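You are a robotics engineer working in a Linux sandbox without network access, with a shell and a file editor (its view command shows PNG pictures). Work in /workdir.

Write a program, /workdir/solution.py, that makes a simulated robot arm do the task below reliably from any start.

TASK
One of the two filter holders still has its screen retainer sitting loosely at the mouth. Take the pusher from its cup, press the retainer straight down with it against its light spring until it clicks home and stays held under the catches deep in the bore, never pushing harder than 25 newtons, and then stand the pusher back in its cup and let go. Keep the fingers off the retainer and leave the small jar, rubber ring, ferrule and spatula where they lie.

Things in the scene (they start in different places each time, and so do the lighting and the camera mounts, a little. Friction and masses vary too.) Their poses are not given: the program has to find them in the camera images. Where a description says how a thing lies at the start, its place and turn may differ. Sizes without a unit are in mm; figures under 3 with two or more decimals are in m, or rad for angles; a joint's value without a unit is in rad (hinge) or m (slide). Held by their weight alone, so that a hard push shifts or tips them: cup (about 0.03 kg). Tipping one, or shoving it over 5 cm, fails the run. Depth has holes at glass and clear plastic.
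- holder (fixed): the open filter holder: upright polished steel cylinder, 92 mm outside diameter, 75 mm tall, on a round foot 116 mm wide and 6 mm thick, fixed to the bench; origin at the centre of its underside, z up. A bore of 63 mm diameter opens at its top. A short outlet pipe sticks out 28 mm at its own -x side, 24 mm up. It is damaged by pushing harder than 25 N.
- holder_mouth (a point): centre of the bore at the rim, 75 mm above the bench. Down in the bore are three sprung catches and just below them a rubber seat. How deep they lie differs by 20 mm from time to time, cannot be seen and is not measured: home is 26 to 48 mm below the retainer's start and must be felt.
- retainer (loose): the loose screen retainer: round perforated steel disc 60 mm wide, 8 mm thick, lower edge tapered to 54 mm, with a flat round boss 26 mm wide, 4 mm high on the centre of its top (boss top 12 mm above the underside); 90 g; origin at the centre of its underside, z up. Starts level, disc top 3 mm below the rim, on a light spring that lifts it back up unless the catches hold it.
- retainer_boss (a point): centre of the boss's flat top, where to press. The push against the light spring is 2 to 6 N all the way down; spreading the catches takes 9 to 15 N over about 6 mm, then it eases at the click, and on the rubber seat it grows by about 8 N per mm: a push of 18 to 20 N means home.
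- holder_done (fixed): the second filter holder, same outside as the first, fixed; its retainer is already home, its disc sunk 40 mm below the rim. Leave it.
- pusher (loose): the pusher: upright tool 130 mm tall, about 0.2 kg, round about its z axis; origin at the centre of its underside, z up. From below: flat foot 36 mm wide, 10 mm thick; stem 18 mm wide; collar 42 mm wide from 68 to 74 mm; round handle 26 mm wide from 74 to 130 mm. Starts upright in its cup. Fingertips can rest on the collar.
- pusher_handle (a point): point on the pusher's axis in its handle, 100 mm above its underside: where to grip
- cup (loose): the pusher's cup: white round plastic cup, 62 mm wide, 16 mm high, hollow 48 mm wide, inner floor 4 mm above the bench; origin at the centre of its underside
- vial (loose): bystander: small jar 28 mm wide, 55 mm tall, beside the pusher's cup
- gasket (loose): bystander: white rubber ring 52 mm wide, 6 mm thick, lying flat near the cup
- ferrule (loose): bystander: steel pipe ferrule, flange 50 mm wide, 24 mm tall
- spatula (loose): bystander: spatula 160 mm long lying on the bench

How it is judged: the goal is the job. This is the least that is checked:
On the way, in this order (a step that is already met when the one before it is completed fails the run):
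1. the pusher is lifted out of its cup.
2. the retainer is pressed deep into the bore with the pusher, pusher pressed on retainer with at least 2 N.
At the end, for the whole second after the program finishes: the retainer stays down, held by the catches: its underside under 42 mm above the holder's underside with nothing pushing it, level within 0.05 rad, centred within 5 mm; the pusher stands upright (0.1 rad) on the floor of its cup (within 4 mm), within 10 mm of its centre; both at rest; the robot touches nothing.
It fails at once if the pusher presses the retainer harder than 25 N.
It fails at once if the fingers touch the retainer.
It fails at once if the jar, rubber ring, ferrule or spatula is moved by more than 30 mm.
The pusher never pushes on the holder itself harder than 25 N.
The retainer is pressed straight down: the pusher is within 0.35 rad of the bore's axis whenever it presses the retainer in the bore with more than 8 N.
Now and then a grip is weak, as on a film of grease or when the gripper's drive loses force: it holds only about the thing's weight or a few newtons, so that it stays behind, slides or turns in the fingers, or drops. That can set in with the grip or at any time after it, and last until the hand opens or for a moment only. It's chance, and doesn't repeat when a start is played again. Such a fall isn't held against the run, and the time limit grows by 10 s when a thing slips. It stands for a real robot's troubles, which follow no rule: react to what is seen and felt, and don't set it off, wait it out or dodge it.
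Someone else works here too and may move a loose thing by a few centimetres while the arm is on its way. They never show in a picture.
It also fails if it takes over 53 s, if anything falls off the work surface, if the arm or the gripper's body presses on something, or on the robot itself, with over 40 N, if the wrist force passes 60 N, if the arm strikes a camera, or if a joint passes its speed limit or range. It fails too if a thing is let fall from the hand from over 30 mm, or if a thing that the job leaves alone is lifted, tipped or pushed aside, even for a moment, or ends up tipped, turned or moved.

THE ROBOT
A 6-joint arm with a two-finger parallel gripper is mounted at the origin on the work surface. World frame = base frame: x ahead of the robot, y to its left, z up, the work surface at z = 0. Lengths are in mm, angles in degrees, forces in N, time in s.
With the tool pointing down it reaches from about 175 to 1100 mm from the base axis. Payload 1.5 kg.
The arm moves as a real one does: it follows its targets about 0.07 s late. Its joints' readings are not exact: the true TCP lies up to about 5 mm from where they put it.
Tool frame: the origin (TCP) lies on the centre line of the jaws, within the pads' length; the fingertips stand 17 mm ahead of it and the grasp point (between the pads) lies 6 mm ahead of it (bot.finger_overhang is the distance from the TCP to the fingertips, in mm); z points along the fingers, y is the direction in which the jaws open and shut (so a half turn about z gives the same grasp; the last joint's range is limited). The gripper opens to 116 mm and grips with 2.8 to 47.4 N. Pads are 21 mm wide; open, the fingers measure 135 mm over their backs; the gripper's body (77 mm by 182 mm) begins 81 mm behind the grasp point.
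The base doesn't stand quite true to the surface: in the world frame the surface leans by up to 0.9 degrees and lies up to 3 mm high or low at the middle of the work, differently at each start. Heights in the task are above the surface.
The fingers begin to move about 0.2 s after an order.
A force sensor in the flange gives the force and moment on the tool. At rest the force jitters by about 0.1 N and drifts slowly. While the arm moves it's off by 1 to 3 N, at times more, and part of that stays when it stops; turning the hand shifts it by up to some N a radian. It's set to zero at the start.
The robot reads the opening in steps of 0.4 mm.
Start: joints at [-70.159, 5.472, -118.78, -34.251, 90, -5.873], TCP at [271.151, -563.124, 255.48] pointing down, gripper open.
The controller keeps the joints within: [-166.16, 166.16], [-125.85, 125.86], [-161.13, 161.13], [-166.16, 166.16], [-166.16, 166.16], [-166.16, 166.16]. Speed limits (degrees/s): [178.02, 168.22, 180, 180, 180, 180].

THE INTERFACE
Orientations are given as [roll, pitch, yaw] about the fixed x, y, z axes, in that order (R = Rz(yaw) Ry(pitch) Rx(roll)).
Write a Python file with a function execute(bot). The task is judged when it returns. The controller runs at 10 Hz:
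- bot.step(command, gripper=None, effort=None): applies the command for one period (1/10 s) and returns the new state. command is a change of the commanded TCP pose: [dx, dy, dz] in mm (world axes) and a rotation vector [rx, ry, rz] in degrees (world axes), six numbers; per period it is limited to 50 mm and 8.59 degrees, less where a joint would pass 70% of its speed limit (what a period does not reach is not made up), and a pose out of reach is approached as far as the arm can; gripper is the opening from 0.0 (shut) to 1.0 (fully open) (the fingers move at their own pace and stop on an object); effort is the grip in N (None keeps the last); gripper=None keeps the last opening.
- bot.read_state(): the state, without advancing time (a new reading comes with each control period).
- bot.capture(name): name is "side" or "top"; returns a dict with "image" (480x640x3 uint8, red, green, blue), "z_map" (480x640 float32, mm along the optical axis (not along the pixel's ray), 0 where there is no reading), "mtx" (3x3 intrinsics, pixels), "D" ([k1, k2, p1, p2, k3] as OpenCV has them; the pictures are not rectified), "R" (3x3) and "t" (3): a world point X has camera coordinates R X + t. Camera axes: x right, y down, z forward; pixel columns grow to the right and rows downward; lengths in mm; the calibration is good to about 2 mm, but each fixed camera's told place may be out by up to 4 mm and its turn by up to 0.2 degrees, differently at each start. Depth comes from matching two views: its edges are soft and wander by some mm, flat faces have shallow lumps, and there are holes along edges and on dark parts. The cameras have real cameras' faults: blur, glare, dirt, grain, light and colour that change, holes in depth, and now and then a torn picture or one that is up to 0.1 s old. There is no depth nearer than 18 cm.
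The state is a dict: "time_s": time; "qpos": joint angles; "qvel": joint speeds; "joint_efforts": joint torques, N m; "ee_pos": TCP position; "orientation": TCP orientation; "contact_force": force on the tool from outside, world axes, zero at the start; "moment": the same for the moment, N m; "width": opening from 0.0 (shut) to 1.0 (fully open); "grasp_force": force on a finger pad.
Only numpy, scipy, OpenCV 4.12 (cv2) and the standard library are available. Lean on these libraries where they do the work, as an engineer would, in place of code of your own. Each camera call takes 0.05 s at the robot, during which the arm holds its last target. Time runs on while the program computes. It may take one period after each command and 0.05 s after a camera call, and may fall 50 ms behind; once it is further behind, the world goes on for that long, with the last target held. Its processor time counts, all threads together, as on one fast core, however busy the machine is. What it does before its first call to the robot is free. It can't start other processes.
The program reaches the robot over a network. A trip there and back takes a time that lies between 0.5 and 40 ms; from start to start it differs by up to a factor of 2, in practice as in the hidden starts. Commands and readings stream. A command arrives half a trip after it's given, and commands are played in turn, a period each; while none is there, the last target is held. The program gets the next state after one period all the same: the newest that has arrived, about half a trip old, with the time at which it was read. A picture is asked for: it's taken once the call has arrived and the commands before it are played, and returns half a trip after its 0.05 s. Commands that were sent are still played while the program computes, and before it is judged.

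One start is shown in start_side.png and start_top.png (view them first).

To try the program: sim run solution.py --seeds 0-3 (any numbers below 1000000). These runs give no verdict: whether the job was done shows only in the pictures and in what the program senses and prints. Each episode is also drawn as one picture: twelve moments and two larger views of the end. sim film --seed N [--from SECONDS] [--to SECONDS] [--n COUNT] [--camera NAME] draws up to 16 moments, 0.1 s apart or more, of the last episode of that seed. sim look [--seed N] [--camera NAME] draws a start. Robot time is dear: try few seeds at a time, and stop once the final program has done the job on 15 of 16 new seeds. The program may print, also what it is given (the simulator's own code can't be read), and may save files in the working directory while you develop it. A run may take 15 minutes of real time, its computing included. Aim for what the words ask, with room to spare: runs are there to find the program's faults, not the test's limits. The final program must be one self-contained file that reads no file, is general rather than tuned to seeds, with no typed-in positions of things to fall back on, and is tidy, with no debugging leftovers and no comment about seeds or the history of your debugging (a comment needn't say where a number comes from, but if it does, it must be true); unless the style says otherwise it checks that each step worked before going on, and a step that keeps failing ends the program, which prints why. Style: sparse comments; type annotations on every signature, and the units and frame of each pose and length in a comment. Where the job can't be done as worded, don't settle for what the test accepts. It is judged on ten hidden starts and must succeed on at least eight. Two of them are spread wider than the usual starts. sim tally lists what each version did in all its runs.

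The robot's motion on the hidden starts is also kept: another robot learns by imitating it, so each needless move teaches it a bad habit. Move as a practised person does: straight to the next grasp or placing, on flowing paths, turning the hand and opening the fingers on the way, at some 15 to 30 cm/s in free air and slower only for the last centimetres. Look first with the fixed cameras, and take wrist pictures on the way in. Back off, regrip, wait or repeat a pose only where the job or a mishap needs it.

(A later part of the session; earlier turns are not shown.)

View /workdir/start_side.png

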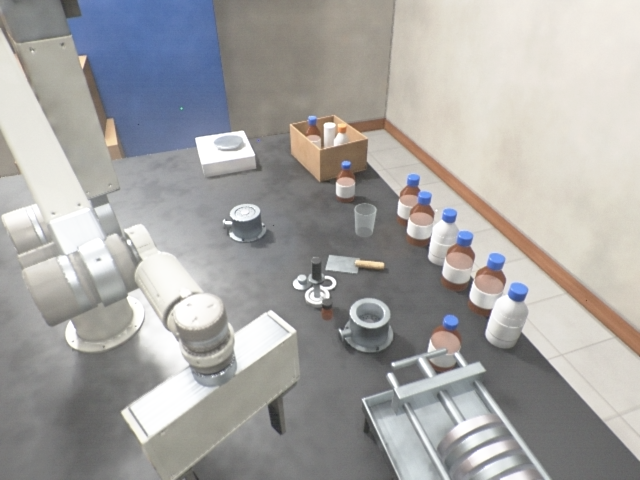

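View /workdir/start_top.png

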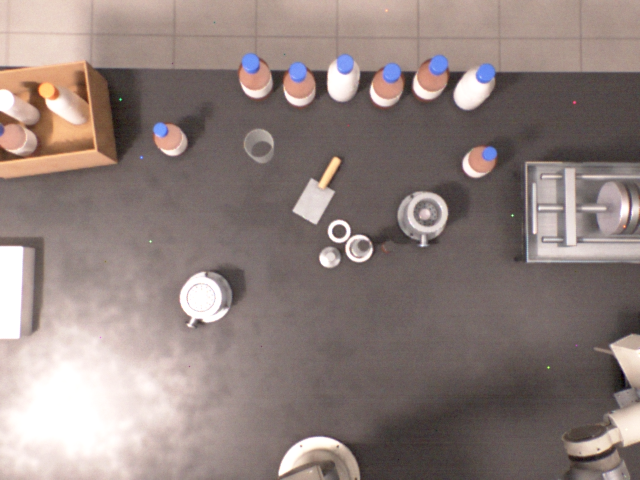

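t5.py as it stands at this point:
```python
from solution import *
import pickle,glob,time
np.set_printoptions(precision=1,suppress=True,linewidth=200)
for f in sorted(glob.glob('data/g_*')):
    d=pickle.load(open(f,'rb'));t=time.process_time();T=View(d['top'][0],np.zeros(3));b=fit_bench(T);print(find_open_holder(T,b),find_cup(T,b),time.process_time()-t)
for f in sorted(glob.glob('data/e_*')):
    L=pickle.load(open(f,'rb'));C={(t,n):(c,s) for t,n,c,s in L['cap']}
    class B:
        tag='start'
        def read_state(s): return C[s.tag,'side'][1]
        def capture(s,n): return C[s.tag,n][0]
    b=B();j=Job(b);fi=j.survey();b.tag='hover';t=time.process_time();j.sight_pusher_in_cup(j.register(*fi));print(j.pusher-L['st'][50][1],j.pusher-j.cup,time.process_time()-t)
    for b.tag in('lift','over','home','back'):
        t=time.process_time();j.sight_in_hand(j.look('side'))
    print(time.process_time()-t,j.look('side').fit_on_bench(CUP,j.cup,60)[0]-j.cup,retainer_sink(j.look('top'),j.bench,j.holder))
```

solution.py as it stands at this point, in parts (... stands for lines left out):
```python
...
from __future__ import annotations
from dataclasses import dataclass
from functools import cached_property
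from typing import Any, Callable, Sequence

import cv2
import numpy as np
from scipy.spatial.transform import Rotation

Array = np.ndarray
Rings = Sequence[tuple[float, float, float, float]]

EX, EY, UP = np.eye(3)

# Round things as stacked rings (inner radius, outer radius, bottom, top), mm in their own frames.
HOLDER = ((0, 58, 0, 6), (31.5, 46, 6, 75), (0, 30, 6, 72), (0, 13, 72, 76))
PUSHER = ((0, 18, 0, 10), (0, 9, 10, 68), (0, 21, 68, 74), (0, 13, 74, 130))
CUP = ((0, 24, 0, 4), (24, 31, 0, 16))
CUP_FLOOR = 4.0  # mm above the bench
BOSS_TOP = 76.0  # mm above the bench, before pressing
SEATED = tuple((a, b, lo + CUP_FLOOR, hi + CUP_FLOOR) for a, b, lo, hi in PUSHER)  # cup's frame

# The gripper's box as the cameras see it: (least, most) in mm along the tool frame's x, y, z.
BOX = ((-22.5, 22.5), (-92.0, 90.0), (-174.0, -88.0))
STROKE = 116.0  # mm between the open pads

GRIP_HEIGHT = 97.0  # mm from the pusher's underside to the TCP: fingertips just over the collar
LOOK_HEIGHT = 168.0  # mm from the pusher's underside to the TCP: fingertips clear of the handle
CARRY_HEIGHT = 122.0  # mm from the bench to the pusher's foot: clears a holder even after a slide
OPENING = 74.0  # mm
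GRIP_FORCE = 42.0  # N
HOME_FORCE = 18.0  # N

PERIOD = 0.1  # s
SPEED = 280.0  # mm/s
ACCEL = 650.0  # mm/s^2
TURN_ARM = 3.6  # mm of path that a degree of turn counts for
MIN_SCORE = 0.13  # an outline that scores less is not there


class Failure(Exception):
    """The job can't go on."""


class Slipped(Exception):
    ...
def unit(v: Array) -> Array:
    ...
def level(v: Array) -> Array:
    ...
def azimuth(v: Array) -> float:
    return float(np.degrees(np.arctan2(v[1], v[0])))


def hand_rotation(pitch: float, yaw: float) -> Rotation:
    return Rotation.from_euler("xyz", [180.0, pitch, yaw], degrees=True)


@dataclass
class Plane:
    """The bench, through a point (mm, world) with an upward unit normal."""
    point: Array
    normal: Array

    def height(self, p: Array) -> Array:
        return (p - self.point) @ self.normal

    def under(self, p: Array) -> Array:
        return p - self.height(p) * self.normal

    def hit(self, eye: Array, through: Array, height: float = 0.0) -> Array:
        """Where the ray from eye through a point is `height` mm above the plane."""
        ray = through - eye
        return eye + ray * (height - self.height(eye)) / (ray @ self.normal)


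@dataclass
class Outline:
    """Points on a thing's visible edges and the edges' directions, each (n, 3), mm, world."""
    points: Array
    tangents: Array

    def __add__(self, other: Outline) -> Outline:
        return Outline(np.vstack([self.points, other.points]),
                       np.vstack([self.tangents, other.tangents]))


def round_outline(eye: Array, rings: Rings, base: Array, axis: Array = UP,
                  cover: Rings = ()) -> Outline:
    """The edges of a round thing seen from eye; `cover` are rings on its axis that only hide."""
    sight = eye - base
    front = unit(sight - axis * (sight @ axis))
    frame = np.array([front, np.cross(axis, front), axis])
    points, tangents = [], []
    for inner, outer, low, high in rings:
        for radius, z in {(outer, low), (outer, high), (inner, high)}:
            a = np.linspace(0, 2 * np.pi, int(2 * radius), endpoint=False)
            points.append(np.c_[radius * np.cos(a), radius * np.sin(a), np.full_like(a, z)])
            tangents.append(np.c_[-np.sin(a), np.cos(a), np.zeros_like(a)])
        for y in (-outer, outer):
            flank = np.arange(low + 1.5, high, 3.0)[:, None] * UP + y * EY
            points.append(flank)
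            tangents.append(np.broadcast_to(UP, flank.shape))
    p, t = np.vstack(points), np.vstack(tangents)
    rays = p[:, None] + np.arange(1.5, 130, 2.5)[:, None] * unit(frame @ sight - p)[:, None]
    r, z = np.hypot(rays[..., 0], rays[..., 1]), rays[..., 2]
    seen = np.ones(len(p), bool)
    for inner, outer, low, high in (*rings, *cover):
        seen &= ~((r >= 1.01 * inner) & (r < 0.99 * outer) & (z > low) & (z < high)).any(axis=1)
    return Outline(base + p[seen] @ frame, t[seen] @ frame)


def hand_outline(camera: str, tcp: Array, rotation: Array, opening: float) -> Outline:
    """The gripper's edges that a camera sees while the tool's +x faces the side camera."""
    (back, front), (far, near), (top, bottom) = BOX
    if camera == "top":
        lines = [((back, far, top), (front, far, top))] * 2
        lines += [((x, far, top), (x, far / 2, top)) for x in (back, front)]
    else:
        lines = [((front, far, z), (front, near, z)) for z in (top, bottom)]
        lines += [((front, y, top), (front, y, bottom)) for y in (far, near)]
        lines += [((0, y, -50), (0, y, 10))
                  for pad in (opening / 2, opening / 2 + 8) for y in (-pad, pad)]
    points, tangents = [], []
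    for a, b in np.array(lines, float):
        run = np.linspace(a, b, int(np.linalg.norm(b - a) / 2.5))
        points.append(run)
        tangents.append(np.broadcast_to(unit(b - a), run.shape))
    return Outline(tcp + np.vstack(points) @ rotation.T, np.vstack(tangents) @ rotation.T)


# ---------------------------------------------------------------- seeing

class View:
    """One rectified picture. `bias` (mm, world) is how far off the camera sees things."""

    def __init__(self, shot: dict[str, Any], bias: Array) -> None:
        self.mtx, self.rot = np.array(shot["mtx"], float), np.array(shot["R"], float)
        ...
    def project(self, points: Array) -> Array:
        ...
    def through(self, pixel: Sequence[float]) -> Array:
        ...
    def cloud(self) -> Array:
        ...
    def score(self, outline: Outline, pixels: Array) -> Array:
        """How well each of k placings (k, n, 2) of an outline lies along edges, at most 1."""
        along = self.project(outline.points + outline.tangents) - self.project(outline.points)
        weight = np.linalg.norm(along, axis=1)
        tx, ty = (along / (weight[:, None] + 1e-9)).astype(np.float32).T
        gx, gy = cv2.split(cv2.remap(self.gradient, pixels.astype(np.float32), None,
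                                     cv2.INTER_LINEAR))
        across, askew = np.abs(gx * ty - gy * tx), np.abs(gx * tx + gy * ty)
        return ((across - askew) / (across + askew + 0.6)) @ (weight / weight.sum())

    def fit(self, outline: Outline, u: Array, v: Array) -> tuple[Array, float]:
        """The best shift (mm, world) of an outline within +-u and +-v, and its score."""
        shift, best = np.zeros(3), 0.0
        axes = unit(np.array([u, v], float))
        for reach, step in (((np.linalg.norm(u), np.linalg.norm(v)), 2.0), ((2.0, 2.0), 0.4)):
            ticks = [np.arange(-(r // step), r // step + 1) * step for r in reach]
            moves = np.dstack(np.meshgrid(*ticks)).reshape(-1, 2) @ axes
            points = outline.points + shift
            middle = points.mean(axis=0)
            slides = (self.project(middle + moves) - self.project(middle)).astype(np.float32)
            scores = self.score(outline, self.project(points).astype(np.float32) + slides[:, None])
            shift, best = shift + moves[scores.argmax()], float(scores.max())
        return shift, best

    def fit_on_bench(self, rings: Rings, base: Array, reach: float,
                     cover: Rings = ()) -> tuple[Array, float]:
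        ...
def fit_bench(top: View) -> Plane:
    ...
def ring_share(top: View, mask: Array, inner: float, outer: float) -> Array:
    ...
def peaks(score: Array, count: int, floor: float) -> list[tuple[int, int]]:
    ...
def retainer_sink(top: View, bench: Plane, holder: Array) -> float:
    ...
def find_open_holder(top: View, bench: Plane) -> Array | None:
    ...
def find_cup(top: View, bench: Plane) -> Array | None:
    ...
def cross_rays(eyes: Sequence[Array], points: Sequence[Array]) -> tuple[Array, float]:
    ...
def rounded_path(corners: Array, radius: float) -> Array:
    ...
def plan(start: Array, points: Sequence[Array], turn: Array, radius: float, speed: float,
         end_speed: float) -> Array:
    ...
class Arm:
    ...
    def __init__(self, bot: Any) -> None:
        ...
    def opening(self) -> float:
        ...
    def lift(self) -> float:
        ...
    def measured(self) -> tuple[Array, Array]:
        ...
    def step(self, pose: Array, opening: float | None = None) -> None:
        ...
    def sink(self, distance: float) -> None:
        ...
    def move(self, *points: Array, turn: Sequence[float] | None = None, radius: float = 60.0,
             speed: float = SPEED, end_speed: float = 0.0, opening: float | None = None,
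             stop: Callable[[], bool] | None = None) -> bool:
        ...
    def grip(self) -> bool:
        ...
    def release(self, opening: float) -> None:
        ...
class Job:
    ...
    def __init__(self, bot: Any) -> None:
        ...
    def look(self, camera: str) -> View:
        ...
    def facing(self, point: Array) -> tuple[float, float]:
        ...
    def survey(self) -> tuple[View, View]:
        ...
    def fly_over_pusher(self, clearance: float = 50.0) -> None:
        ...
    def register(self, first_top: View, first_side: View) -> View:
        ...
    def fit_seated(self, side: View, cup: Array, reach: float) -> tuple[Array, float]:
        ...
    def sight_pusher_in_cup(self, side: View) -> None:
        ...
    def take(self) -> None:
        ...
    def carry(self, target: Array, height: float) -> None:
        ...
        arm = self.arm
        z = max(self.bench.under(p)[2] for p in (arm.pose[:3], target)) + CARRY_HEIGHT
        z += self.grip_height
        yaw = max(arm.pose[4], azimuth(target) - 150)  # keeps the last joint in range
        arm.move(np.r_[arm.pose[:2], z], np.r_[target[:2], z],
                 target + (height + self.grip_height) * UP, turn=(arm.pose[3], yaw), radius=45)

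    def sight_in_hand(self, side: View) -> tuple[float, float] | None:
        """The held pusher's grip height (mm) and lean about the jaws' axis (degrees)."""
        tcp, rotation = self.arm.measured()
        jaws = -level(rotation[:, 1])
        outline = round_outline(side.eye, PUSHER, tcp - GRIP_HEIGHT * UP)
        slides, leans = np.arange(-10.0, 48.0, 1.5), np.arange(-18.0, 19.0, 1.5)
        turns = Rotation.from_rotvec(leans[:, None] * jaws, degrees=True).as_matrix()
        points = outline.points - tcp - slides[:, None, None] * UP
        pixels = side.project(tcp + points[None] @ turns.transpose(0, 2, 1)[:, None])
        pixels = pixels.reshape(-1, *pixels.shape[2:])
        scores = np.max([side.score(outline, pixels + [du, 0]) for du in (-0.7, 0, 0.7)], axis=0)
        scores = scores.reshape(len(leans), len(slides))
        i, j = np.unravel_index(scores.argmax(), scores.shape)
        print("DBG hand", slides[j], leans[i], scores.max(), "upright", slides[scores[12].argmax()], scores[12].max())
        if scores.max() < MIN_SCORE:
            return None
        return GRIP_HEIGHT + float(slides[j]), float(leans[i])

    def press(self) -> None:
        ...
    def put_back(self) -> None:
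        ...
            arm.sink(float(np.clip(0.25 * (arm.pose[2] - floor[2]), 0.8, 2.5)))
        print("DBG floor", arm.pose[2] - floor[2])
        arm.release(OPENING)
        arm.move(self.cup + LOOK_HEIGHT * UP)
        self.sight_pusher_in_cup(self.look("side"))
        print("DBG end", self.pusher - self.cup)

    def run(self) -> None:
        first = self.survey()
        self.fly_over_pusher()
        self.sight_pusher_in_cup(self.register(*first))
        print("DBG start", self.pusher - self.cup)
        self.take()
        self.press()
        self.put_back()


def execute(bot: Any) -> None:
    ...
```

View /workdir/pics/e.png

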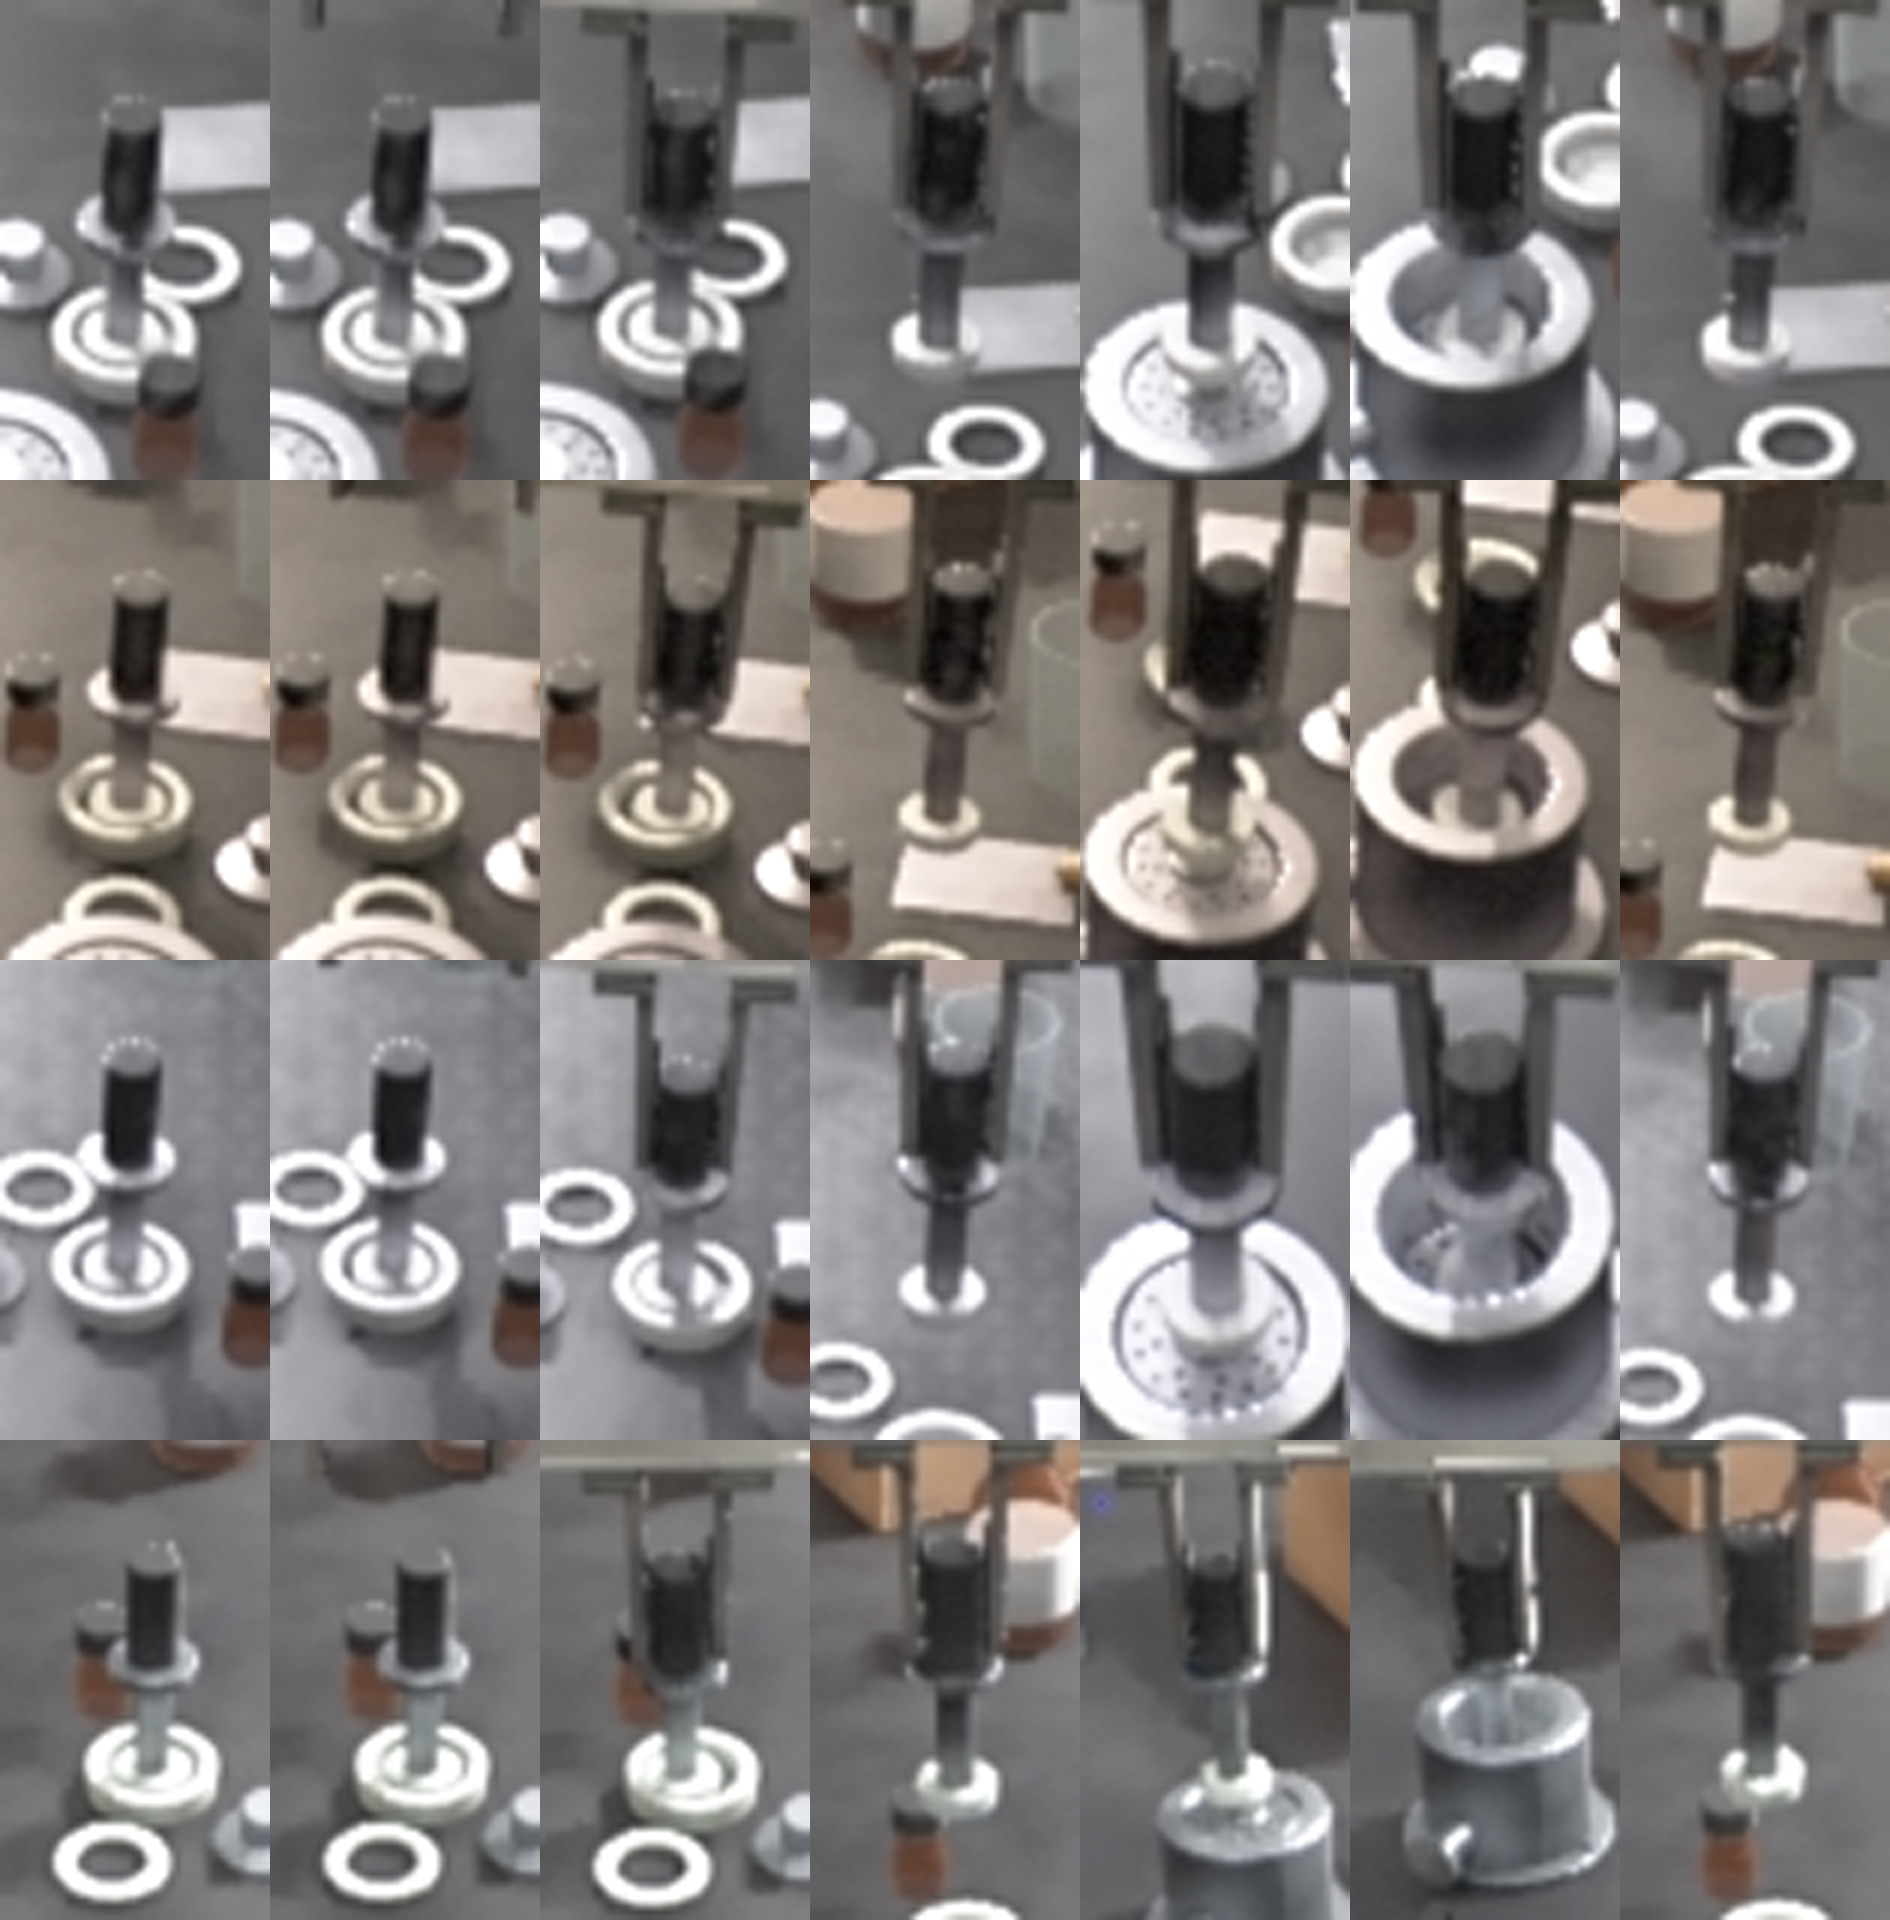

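```bash
cd /workdir; python3 - <<'E'
import re
s=open('solution.py').read()
def rep(a,b,c=1):
    global s
    assert a in s,a
    s=s.replace(a,b)
rep("Rings = Sequence[tuple[float, float, float, float]]","Rings = Sequence[tuple[float, float, float, float, int]]")
a=s.index("# Round things");b=s.index("CUP_FLOOR =")
s=s[:a]+'''# Round things as stacked rings: inner radius, outer radius, bottom, top (mm, in the thing's own
# frame) and the shade of the ring's flank.
WHITE, STEEL, DARK = 1, 0, -1
HOLDER = ((0, 58, 0, 6, STEEL), (31.5, 46, 6, 75, STEEL), (0, 30, 6, 72, STEEL),
          (0, 13, 72, 76, STEEL))
PUSHER = ((0, 18, 0, 10, WHITE), (0, 9, 10, 68, STEEL), (0, 21, 68, 74, STEEL),
          (0, 13, 74, 130, DARK))
CUP = ((24, 31, 0, 16, WHITE),)
'''+s[b:]
rep("SEATED = tuple((a, b, lo + CUP_FLOOR, hi + CUP_FLOOR) for a, b, lo, hi in PUSHER)  # cup's frame",
"SEATED = tuple((a, b, low + CUP_FLOOR, high + CUP_FLOOR, shade)  # the pusher in the cup's frame\n               for a, b, low, high, shade in PUSHER)")
a=s.index("@dataclass\nclass Outline");b=s.index("def hand_outline")
s=s[:a]+'''@dataclass
class Outline:
    """A thing's visible edges, each field (n, 3) in the world frame."""
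    points: Array  # mm
    tangents: Array  # unit vectors along the edge
    brighter: Array  # towards the edge's brighter side; zero where either side may be


def round_outline(eye: Array, rings: Rings, base: Array, axis: Array = UP,
                  cover: Rings = ()) -> Outline:
    """The edges of a round thing seen from eye; `cover` are rings on its axis that only hide."""
    sight = eye - base
    front = unit(sight - axis * (sight @ axis))
    frame = np.array([front, np.cross(axis, front), axis])
    edges = []
    for inner, outer, low, high, shade in rings:
        a = np.linspace(0, 2 * np.pi, int(2 * outer), endpoint=False)
        out = np.c_[np.cos(a), np.sin(a), np.zeros_like(a)]
        around = np.cross(UP, out)
        lit = -out * ((shade != DARK) | (out[:, :1] > 0))
        edges.append((outer * out + high * UP, around, lit))
        edges.append((outer * out + low * UP, around, shade * UP))
        if inner:
            edges.append((inner * out + high * UP, around, out))
        for side in (-EY, EY):
            flank = np.arange(low + 1.5, high, 3.0)[:, None] * UP + outer * side
            edges.append((flank, UP, -shade * side))
    p, tangents, brighter = np.concatenate([np.broadcast_arrays(*e) for e in edges], axis=1)
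    rays = p[:, None] + np.arange(1.5, 130, 2.5)[:, None] * unit(frame @ sight - p)[:, None]
    r, z = np.hypot(rays[..., 0], rays[..., 1]), rays[..., 2]
    seen = np.ones(len(p), bool)
    for inner, outer, low, high, _ in (*rings, *cover):
        seen &= ~((r >= 1.01 * inner) & (r < 0.99 * outer) & (z > low) & (z < high)).any(axis=1)
    return Outline(base + p[seen] @ frame, tangents[seen] @ frame, brighter[seen] @ frame)


'''+s[b:]
rep("    return Outline(tcp + np.vstack(points) @ rotation.T, np.vstack(tangents) @ rotation.T)",
"    p = np.vstack(points) @ rotation.T\n    return Outline(tcp + p, np.vstack(tangents) @ rotation.T, np.zeros_like(p))")
a=s.index("        along = self.project(outline.points + outline.t");b=s.index("    def fit(self")
s=s[:a]+'''        at = self.project(outline.points)
        along = self.project(outline.points + outline.tangents) - at
        weight = np.linalg.norm(along, axis=1)
        tx, ty = (along / (weight[:, None] + 1e-9)).astype(np.float32).T
        bx, by = (self.project(outline.points + outline.brighter) - at).astype(np.float32).T
        sign = np.sign(bx * ty - by * tx)
        gx, gy = cv2.split(cv2.remap(self.gradient, pixels.astype(np.float32), None,
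                                     cv2.INTER_LINEAR))
        across, askew = gx * ty - gy * tx, np.abs(gx * tx + gy * ty)
        size = np.abs(across)
        agreed = np.where(sign == 0, 0.6 * size, sign * across)
        merit = np.maximum((agreed - 0.6 * askew) / (size + askew + 0.6), -0.3)
        return merit @ (weight / weight.sum())

'''+s[b:]
open('solution.py','w').write(s)
E
OMP_NUM_THREADS=1 OPENBLAS_NUM_THREADS=1 python3 t5.py
```

```text
[ 565.9 -163.2   -2.3] [647.5  18.9  -0.7] 0.09006793500000002
[ 488.7 -191.6    7. ] [589.9 -69.1   8.1] 0.08739397499999996
[ 393.5 -375.1   -6.2] [624.6 -32.1  -1.7] 0.082183481
[538.5 320.1  -0.3] [617.1  69.   -2.2] 0.08113427200000001
[ 513.8 -164.8   -1. ] [684.6 -49.4  -2.7] 0.08019949400000004
[ 545.1 -219.6    6. ] [494.4  42.9   6.4] 0.08146156999999998
[ 423.9 -233.5   -7.5] [518.  -75.4  -5.4] 0.08605198400000003
[ 400.7 -297.3   -9.6] [ 651.8 -105.    -5.6] 0.08800559200000002
DBG reg {'top': array([ 4.5, -2.6,  0. ]), 'side': array([ 1.9, -0.7,  1.6])} [0.39329295673878, 0.20226259930785773] 0.2824493515148044 [586.2 -66.8  -5.3] 1.095920947342824
DBG seated [-0.8  0.8  0. ] 0.28756492898612684
[  -3.     3.5 -106.3] [-0.8  2.   4. ] 0.14427059399999997
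DBG hand 9.5 1.5 0.21875168916631726 upright 8.0 0.21646290147093802
DBG hand 8.0 1.5 0.1724080543840548 upright 6.5 0.17081088401972142
DBG hand -1.0 -6.0 0.11435121723780206 upright 9.5 0.101496880846382
DBG hand 9.5 1.5 0.2202345958473085 upright 8.0 0.21845209655892717
0.025406867999999916 [-0.4  0.4  0. ] 20.242266137829844
DBG reg {'top': array([ 2.6, -5.7,  0. ]), 'side': array([ 1.1, -0.5,  0. ])} [0.3872273824355635, 0.2724977675307564] 0.27247271180013466 [647.1  24.2  -6.1] 2.8418776724750283
DBG seated [ 1.6 -0.4  0. ] 0.2801305256330023
[  -0.6    5.6 -107.7] [ 1.6 -0.8  4. ] 0.08749589999999996
DBG hand 8.0 0.0 0.2564102772352825 upright 8.0 0.2564102772352825
DBG hand 6.5 0.0 0.1683057336044334 upright 6.5 0.1683057336044334
DBG hand 6.5 -1.5 0.1887914317896078 upright 6.5 0.18558228379510977
DBG hand 8.0 0.0 0.24271128074518947 upright 8.0 0.24271128074518947
0.02720699400000015 [1.2 0.4 0. ] 19.17128285162972
DBG reg {'top': array([ 6.1, -3.1, -0. ]), 'side': array([ 1.1, -0.5,  5.2])} [0.3254556175071906, 0.2488135886959672] 0.3407796466949029 [619.7 -29.3  -5.2] 1.34194688116811
DBG seated [1.2 0.8 0. ] 0.34026722987069896
[  -5.2    1.1 -105.1] [2.4 1.6 4. ] 0.09468593699999994
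DBG hand 12.5 3.0 0.19813155395772594 upright 9.5 0.18716585491746068
DBG hand 11.0 1.5 0.15385617502599155 upright 9.5 0.15036286324657325
DBG hand 11.0 0.0 0.11454453366434354 upright 11.0 0.11454453366434354
DBG hand 14.0 3.0 0.22056439001831712 upright 11.0 0.21130472981886192
0.027493386999999814 [ 9.6 -3.2  0. ] 36.74388861670664
DBG reg {'top': array([-1.1,  2.9, -0. ]), 'side': array([ 1.9, -0.7, -0.8])} [0.3668347757028924, 0.1708957859931128] 0.2825983822200846 [620.2  66.1  -9.2] 2.3969404349917163
DBG seated [1.6 0.  0. ] 0.2922778230881837
[   6.4   -2.2 -107.8] [ 1.6 -0.4  4. ] 0.0856169229999999
DBG hand 11.0 1.5 0.219991062342371 upright 11.0 0.21862101505740367
DBG hand 12.5 3.0 0.2000112573632608 upright 9.5 0.19104617149464673
DBG hand 2.0 7.5 0.13716389802392387 upright 2.0 0.11819003387484613
DBG hand 3.5 0.0 0.20808889971257646 upright 3.5 0.20808889971257646
0.02700384300000014 [0.4 0.  0. ] 23.95012965150552
```

```bash
cd /workdir; python3 - <<'E'
s=open('solution.py').read()
def rep(a,b):
    global s
    assert a in s,a
    s=s.replace(a,b)
rep("(-174.0, -88.0)","(-179.0, -93.0)")
rep("GRIP_HEIGHT = 97.0","GRIP_HEIGHT = 100.0")
rep("MIN_SCORE = 0.13","MIN_SCORE = 0.12")
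a=s.index('    if camera == "top":\n        lines');b=s.index("# ---------------------------------------------------------------- seeing")
s=s[:a]+'''    if camera == "top":
        lines = [((back, far, top), (front, far, top), EY)] * 2
        lines += [((x, far, top), (x, far / 2, top), -x * EX) for x in (back, front)]
    else:
        lines = [((front, far, top), (front, near, top), -UP),
                 ((front, far, bottom), (front, near, bottom), 0 * UP)]
        lines += [((front, y, top), (front, y, bottom), 0 * EY) for y in (far, near)]
        lines += [((0, side * y, -50), (0, side * y, 10), side * (y - opening / 2 - 4) * EY)
                  for y in (opening / 2, opening / 2 + 8) for side in (-1, 1)]
    edges = [np.broadcast_arrays(np.linspace(a, b, int(np.linalg.norm(b - a) / 2.5)), unit(b - a),
                                 np.sign(lit)) for a, b, lit in np.array(lines, float)]
    points, tangents, brighter = np.concatenate(edges, axis=1) @ rotation.T
    return Outline(tcp + points, tangents, brighter)


'''+s[b:]
a=s.index('    def sight_in_hand');
s=s[:a]+'''    def sight_in_hand(self, side: View) -> float | None:
        """Update grip_height; the held pusher's lean about the jaws (degrees), None if unseen."""
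        tcp, rotation = self.arm.measured()
        outline = round_outline(side.eye, PUSHER, tcp - GRIP_HEIGHT * UP)
        slides, leans = np.arange(-12.0, 46.0, 1.5), np.arange(-24.0, 25.0, 2.0)
        turns = Rotation.from_rotvec(leans[:, None] * -level(rotation[:, 1]), degrees=True)
        points = outline.points - tcp - slides[:, None, None] * UP
        pixels = side.project(tcp + points @ turns.inv().as_matrix()[:, None])
        pixels = pixels.reshape(-1, *pixels.shape[2:])
        scores = np.max([side.score(outline, pixels + [du, 0]) for du in (-0.7, 0, 0.7)], axis=0)
        scores = scores.reshape(len(leans), len(slides))
        print("DBG hand", [float(v[k]) for v, k in zip((leans, slides), np.unravel_index(scores.argmax(), scores.shape))], round(scores.max(), 3), "upright", slides[scores[12].argmax()], round(scores[12].max(), 3))
        scores[leans != 0] -= 0.035  # a lean has to be plain to be believed
        i, j = np.unravel_index(scores.argmax(), scores.shape)
        if scores[i, j] < 0.8 * MIN_SCORE:
            return None
        self.grip_height = GRIP_HEIGHT + float(slides[j])
        return float(leans[i])

    def handle_offset(self, side: View) -> float:
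        """How far the handle sits above its usual place in the fingers (mm)."""
        outline = round_outline(side.eye, PUSHER[2:], self.arm.measured()[0] - GRIP_HEIGHT * UP)
        r = side.fit(outline, 3 * level(side.rot[0]), 16 * UP)
        print("DBG handle", r)
        return float(r[0][2])

    def press(self) -> None:
        arm = self.arm
        self.carry(self.holder, BOSS_TOP + 26)
        side = self.look("side")
        rest, lean = arm.lift, self.sight_in_hand(side)
        seat = self.handle_offset(side)
        boss = self.holder + (BOSS_TOP + self.grip_height) * UP
        if boss[2] < arm.pose[2] - 5:
            arm.move(boss + 3 * UP, turn=arm.pose[3:] - [lean or 0, 0], end_speed=30,
                     speed=30 if lean is None else 80, stop=lambda: arm.lift - rest > 5)
            rest = (rest + min(arm.lift, rest + 1)) / 2
        peak, clicked = 0.0, False
        while True:
            push, depth = arm.lift - rest, boss[2] - arm.pose[2]
            peak = max(peak, push)
            clicked |= peak > 7 and push < peak - 4
            if push > HOME_FORCE + (0 if clicked else 2) or depth > 24 + self.grip_height - 55:
                break
            free = 3.0 if depth < 9 else 1.8
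            arm.sink(free if peak < 6 else max(0.06 * (HOME_FORCE + 3 - push), 0.12))
        print("DBG press", depth, push, clicked)
        self.pressed = push > HOME_FORCE and depth > 20
        self.pusher = arm.measured()[0] - self.grip_height * UP
        self.handle_offset(self.look("side"))

    def sight_empty_cup(self, side: View) -> None:
        """Update cup if it has plainly been moved."""
        near, near_score = side.fit_on_bench(CUP, self.cup, 4)
        far, far_score = side.fit_on_bench(CUP, self.cup, 66)
        print("DBG cup", near - self.cup, near_score, far - self.cup, far_score)
        if far_score > max(1.5 * near_score, MIN_SCORE):
            self.cup = self.bench.under(far)
        elif near_score > MIN_SCORE:
            self.cup = self.bench.under((near + self.cup) / 2)

    def put_back(self) -> None:
        arm = self.arm
        self.carry(self.cup, 64)
        top, side = self.look("top"), self.look("side")
        print("DBG sink", retainer_sink(top, self.bench, self.holder))
        rest, lean = arm.lift, self.sight_in_hand(side)
        self.sight_empty_cup(side)
        floor = self.cup + (CUP_FLOOR + self.grip_height) * UP
        arm.move(np.r_[floor[:2], max(arm.pose[2] - 12, floor[2] + 22)], floor + 16 * UP,
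                 turn=arm.pose[3:] - [lean or 0, 0], radius=20, speed=110, end_speed=30,
                 stop=lambda: arm.lift - rest > 4)
        while arm.lift - rest < 2.5 and arm.pose[2] > floor[2] - 14:
            arm.sink(float(np.clip(0.3 * (arm.pose[2] - floor[2]), 0.8, 2.5)))
        print("DBG floor", arm.pose[2] - floor[2], self.grip_height)
        arm.release(OPENING)
        arm.move(self.cup + LOOK_HEIGHT * UP)
        self.sight_pusher_in_cup(self.look("side"))
        print("DBG end", self.pusher - self.cup)

'''+s[s.index("    def run(self)"):]
open('solution.py','w').write(s)
E
sed -i "s/j.sight_in_hand(j.look('side'))/j.sight_in_hand(j.look('side'));j.handle_offset(j.look('side'))/" t5.py
OMP_NUM_THREADS=1 OPENBLAS_NUM_THREADS=1 python3 t5.py | tail -n +9; cat solution.py wrap.txt > dev.py;  sim run dev.py --seeds 4-11
```

```text
DBG reg {'top': array([ 3.3, -2.6,  0. ]), 'side': array([ 1.9, -0.7, -3.6])} [0.6821683712774103, 0.295936448484313] 0.2824493515148044 [586.7 -66.6  -0.3] 1.7335815776612855
DBG seated [-0.8  1.2  0. ] 0.28755695313109164
[  -3.     3.3 -101.4] [-1.2  1.6  4. ] 0.14206037500000002
DBG hand [2.0, 1.5] 0.22 upright 0.0 0.215
DBG handle (array([ 0. ,  0. , -2.4]), 0.18878339359431517)
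DBG hand [0.0, -1.5] 0.171 upright -1.5 0.171
DBG handle (array([-1.1,  0.4,  0.4]), 0.18215781181204294)
DBG hand [-6.0, -7.5] 0.114 upright 0.0 0.101
DBG handle (array([ 0. ,  0. , 10.4]), 0.11297497301770054)
DBG hand [2.0, 1.5] 0.22 upright 0.0 0.217
DBG handle (array([-1.5,  0.5, -1.6]), 0.17428612283541098)
0.03624481299999993 [-0.8  0.4  0. ] 20.418075178543035
DBG reg {'top': array([ 1.2, -5.9,  0. ]), 'side': array([ 2.9, -1.4, -5.2])} [0.6737182023448609, 0.35387026345097355] 0.27247271180013466 [646.5  24.7  -0.8] 0.34027681628338124
DBG seated [ 0.  -0.4  0. ] 0.279593866414516
[  -2.4    6.1 -102.5] [ 0.4 -0.8  4. ] 0.09165945600000014
DBG hand [2.0, 0.0] 0.253 upright 0.0 0.253
DBG handle (array([-1.9,  0.6,  0.4]), 0.2523559056378999)
DBG hand [2.0, 0.0] 0.152 upright -1.5 0.15
DBG handle (array([-3.,  1.,  2.]), 0.20253695418946432)
DBG hand [0.0, -1.5] 0.172 upright -1.5 0.172
DBG handle (array([-2.7,  0.9,  4.8]), 0.18944212503715363)
DBG hand [0.0, 0.0] 0.243 upright 0.0 0.243
DBG handle (array([-1.5,  0.5, -0.4]), 0.2308809414951568)
0.035078657999999985 [0.  0.8 0. ] 19.17128460001384
DBG reg {'top': array([ 5. , -2.6, -0. ]), 'side': array([ 2.2, -1. , -0. ])} [0.5825950111030971, 0.34259762160799284] 0.3407796466949029 [619.2 -29.4   0.4] 0.30149863681226036
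DBG seated [0.4 0.8 0. ] 0.34038282175848233
[ -6.5   1.1 -99.5] [1.6 1.6 4. ] 0.09121874900000004
DBG hand [2.0, 3.0] 0.193 upright 1.5 0.185
DBG handle (array([-1.1,  0.4, -4. ]), 0.16501340192870395)
DBG hand [2.0, 3.0] 0.153 upright 0.0 0.152
DBG handle (array([-1.1,  0.4, -0.8]), 0.15078339912428493)
DBG hand [0.0, 3.0] 0.118 upright 3.0 0.118
DBG handle (array([-0.4,  0.1, -1.6]), 0.13965860680855582)
DBG hand [2.0, 4.5] 0.219 upright 3.0 0.211
DBG handle (array([-1.5,  0.5, -4.8]), 0.17143457759425149)
0.037418131000000354 [ 8.8 -2.8  0. ] 36.81281588061048
DBG reg {'top': array([-1.9,  2.8, -0. ]), 'side': array([ 2.6, -1. , -6.8])} [0.6396694376545644, 0.2344285107002126] 0.2825983822200846 [619.9  66.   -2.9] 1.4159869509515413
DBG seated [0.8 0.  0. ] 0.2916064192900716
[   5.3   -2.2 -101.6] [ 0.8 -0.4  4. ] 0.08486799199999995
DBG hand [0.0, 1.5] 0.22 upright 1.5 0.22
DBG handle (array([ 2.3, -0.8, -1.6]), 0.16297880161282613)
DBG hand [2.0, 1.5] 0.2 upright 1.5 0.195
DBG handle (array([ 1.5, -0.5, -2.4]), 0.19814041505876268)
DBG hand [8.0, -7.5] 0.138 upright -6.0 0.116
DBG handle (array([ 0.4, -0.1,  5.2]), 0.18176605175337204)
DBG hand [2.0, -4.5] 0.201 upright -6.0 0.199
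DBG handle (array([-0.4,  0.1,  4.8]), 0.11913673790278505)
0.033153448000000196 [-0.4  0.   0. ] 23.950128803486642
seed 4: ran (17.09 s, 0.37 s of it while the program computed)
  peaks (forces smoothed over 0.04 s; joint_speed as a share of its limit): {'wrist_N': 16.39, 'joint_speed': 0.3}
  printed:
    DBG reg {'top': array([-5.3, -4.6,  0. ]), 'side': array([ 0. ,  0. , -5.2])} [0.5963949186785228, 0.3024679415414725] 0.3043878987008944 [688.1 -44.4   1.7] 2.135998026950934
    DBG seated [-0.4  1.2  0. ] 0.3026339880425986
    DBG start [-0.   2.8  4. ]
    DBG hand [0.0, -4.5] 0.14 upright -4.5 0.14
    DBG handle (array([-1.5,  0.4,  4.8]), 0.1193290904343553)
    DBG press 36.74710551207147 18.56459410410849 True
    DBG handle (array([-2.3,  0.6, -0.4]), 0.04179648061720667)
    DBG sink nan
    DBG hand [2.0, 1.5] 0.152 upright 0.0 0.15
    DBG cup [-1.2  0.8  0. ] 0.43769761797395756 [-1.2  0.8  0. ] 0.43769761797395756
    DBG floor -1.141999999999996 100.0
    DBG seated [ 0.  -0.4  0. ] 0.29001978543636814
    DBG end [0.4 0.4 4. ]
    data/r_1799213616549269598.pkl
seed 5: ran (18.47 s, 0.35 s of it while the program computed)
  peaks (forces smoothed over 0.04 s; joint_speed as a share of its limit): {'wrist_N': 16.54, 'joint_speed': 0.32}
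  printed:
    DBG reg {'top': array([-1. , -1.8,  0. ]), 'side': array([-1.1,  0.4, -0.8])} [0.597812043265926, 0.3253761574270334] 0.3195178628132751 [519.4 -73.6  -2.3] 1.1565647450972718
    DBG seated [0.  0.8 0. ] 0.29784878362869177
    DBG start [-0.4  1.2  4. ]
    DBG hand [0.0, 0.0] 0.149 upright 0.0 0.149
    DBG handle (array([ 0.4, -0.1, -0.4]), 0.16989164323995345)
    DBG press 54.89552262481149 18.226996944123545 True
    DBG handle (array([ 0.4, -0.1,  7.2]), 0.1298614130330643)
    DBG sink 40.19567942979149
    DBG hand [4.0, -3.0] 0.166 upright -3.0 0.154
    DBG cup [0.8 0.  0. ] 0.37719429836048307 [0.8 0.  0. ] 0.37719429836048307
    DBG floor -5.141999999999982 97.0
    DBG seated [ 1.2 -0.4  0. ] 0.3017318155303562
    DBG end [ 1.6 -0.4  4. ]
    data/r_1799213623240237813.pkl
seed 6: ran (17.32 s, 0.38 s of it while the program computed)
  peaks (forces smoothed over 0.04 s; joint_speed as a share of its limit): {'wrist_N': 16.42, 'joint_speed': 0.31}
  printed:
    DBG reg {'top': array([-1.8, -4.1,  0. ]), 'side': array([ 2.3, -0.5,  0. ])} [0.6447565475812748, 0.24677742755853105] 0.21514471773772365 [496.2  47.1   3.6] 0.17269021031539353
    DBG seated [ 0.  -1.2  0. ] 0.21776299258557213
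    DBG start [-0.4 -3.6  4. ]
    DBG hand [2.0, -1.5] 0.134 upright -1.5 0.125
    DBG handle (array([-3.5,  1. ,  1.2]), 0.1293706748233146)
    DBG press 33.2644980698617 18.662529008395264 True
    DBG handle (array([-3.5,  1. ,  4.8]), 0.07267841509281708)
    DBG sink 19.70032655557189
    DBG hand [4.0, 3.0] 0.2 upright 0.0 0.181
    DBG cup [-0.8 -0.4  0. ] 0.3930090897641835 [-0.8 -0.4  0. ] 0.3930090897641835
    DBG floor -1.941999999999993 100.0
    DBG seated [0.8 0.8 0. ] 0.27289599522277597
    DBG end [1.2 2.  4. ]
    data/r_1799213618708006702.pkl
seed 7: ran (17.49 s, 0.45 s of it while the program computed)
  peaks (forces smoothed over 0.04 s; joint_speed as a share of its limit): {'wrist_N': 16.38, 'joint_speed': 0.32}
  printed:
    DBG reg {'top': array([-2.2, -5.2,  0. ]), 'side': array([-1.4,  0.7, -2. ])} [0.6706837601068575, 0.2783359091707615] 0.2833310789465592 [652.5 -99.4  -0.1] 1.2762386161419212
    DBG seated [-1.6 -0.4  0. ] 0.2777718916114272
    DBG start [-3.2 -2.4  4. ]
    DBG hand [2.0, -3.0] 0.157 upright -4.5 0.155
    DBG handle (array([-3.4,  1.1,  3.6]), 0.1687208700320219)
    DBG press 37.296256447708515 18.01097753303666 True
    DBG handle (array([-3.4,  1.1,  2.4]), 0.12997063003685821)
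    DBG sink 29.7070671099941
    DBG hand [4.0, 3.0] 0.149 upright -3.0 0.138
    DBG cup [-0.8  0.4  0. ] 0.435433431018339 [-0.8  0.4  0. ] 0.435433431018339
    DBG floor 2.0579999999999927 97.0
    DBG seated [0.  0.4 0. ] 0.3192540480838462
    DBG end [0.8 2.4 4. ]
    data/r_1799213616419574885.pkl
seed 8: ran (17.0 s, 0.38 s of it while the program computed)
  peaks (forces smoothed over 0.04 s; joint_speed as a share of its limit): {'wrist_N': 16.59, 'joint_speed': 0.3}
  printed:
    DBG reg {'top': array([ 0.2, -4.7,  0. ]), 'side': array([ 2.3, -0.7, -5.6])} [0.6764294355538841, 0.304544958959843] 0.280642542661792 [561.8  -7.4  -3.9] 0.9739325189782815
    DBG seated [-0.8  1.2  0. ] 0.27519680962778476
    DBG start [-0.4  2.8  4. ]
    DBG hand [-2.0, -3.0] 0.127 upright -3.0 0.125
    DBG handle (array([-1.9,  0.6,  3.2]), 0.13781451967543631)
    DBG press 37.565804258056176 18.45703706323742 True
    DBG handle (array([-3.1,  0.9, -0.8]), 0.14586003463581032)
    DBG sink 32.864589946789145
    DBG hand [0.0, 0.0] 0.204 upright 0.0 0.204
    DBG cup [-0.4  0.   0. ] 0.4070607919446036 [-0.4  0.   0. ] 0.4070607919446036
    DBG floor -1.141999999999996 100.0
    DBG seated [0. 0. 0.] 0.2812643883046262
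    DBG end [0.  0.4 4. ]
    data/r_1799213633792026631.pkl
seed 9: ran (1.92 s, 0.39 s of it while the program computed)
  peaks (forces smoothed over 0.04 s; joint_speed as a share of its limit): {'wrist_N': 0.02, 'joint_speed': 0.0}
  printed:
    stopped: can't find the open holder
    data/r_1799213622255859059.pkl
seed 10: ran (17.49 s, 0.37 s of it while the program computed)
  peaks (forces smoothed over 0.04 s; joint_speed as a share of its limit): {'wrist_N': 16.06, 'joint_speed': 0.31}
  printed:
    DBG reg {'top': array([-0.2, -4.2,  0. ]), 'side': array([-0.8,  0.3,  1.2])} [0.416383383433325, 0.2992930238718291] 0.24091320426352655 [578.4 -43.1   1.1] 0.7386676311329294
    DBG seated [-0.4 -0.8  0. ] 0.23332137673661293
    DBG start [-0.  -1.2  4. ]
    DBG hand [0.0, 0.0] 0.164 upright 0.0 0.164
    DBG handle (array([-2.7,  0.8, -0.8]), 0.16894857625185056)
    DBG press 43.22818652544814 18.45358287896104 True
    DBG handle (array([-2.7,  0.8, -1.6]), 0.14838466032973027)
    DBG sink 28.64295858289217
    DBG hand [0.0, 0.0] 0.201 upright 0.0 0.201
    DBG cup [-0.4  0.4  0. ] 0.3185093843964402 [-0.4  0.4  0. ] 0.3185093843964402
    DBG floor -1.141999999999996 100.0
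    DBG seated [-0.4 -0.4  0. ] 0.24285379898790696
    DBG end [-0.4 -0.4  4. ]
    data/r_1799213637360627803.pkl
seed 11: ran (1.9 s, 0.38 s of it while the program computed)
  peaks (forces smoothed over 0.04 s; joint_speed as a share of its limit): {'wrist_N': 0.02, 'joint_speed': 0.0}
  printed:
    stopped: can't find the open holder
    data/r_1799213627019680317.pkl
seed 4 drawn, picture: /workdir/pics/film_20_4.png
seed 5 drawn, picture: /workdir/pics/film_20_5.png
seed 6 drawn, picture: /workdir/pics/film_20_6.png
seed 7 drawn, picture: /workdir/pics/film_20_7.png
seed 8 drawn, picture: /workdir/pics/film_20_8.png
seed 10 drawn, picture: /workdir/pics/film_20_10.png
8 run
```

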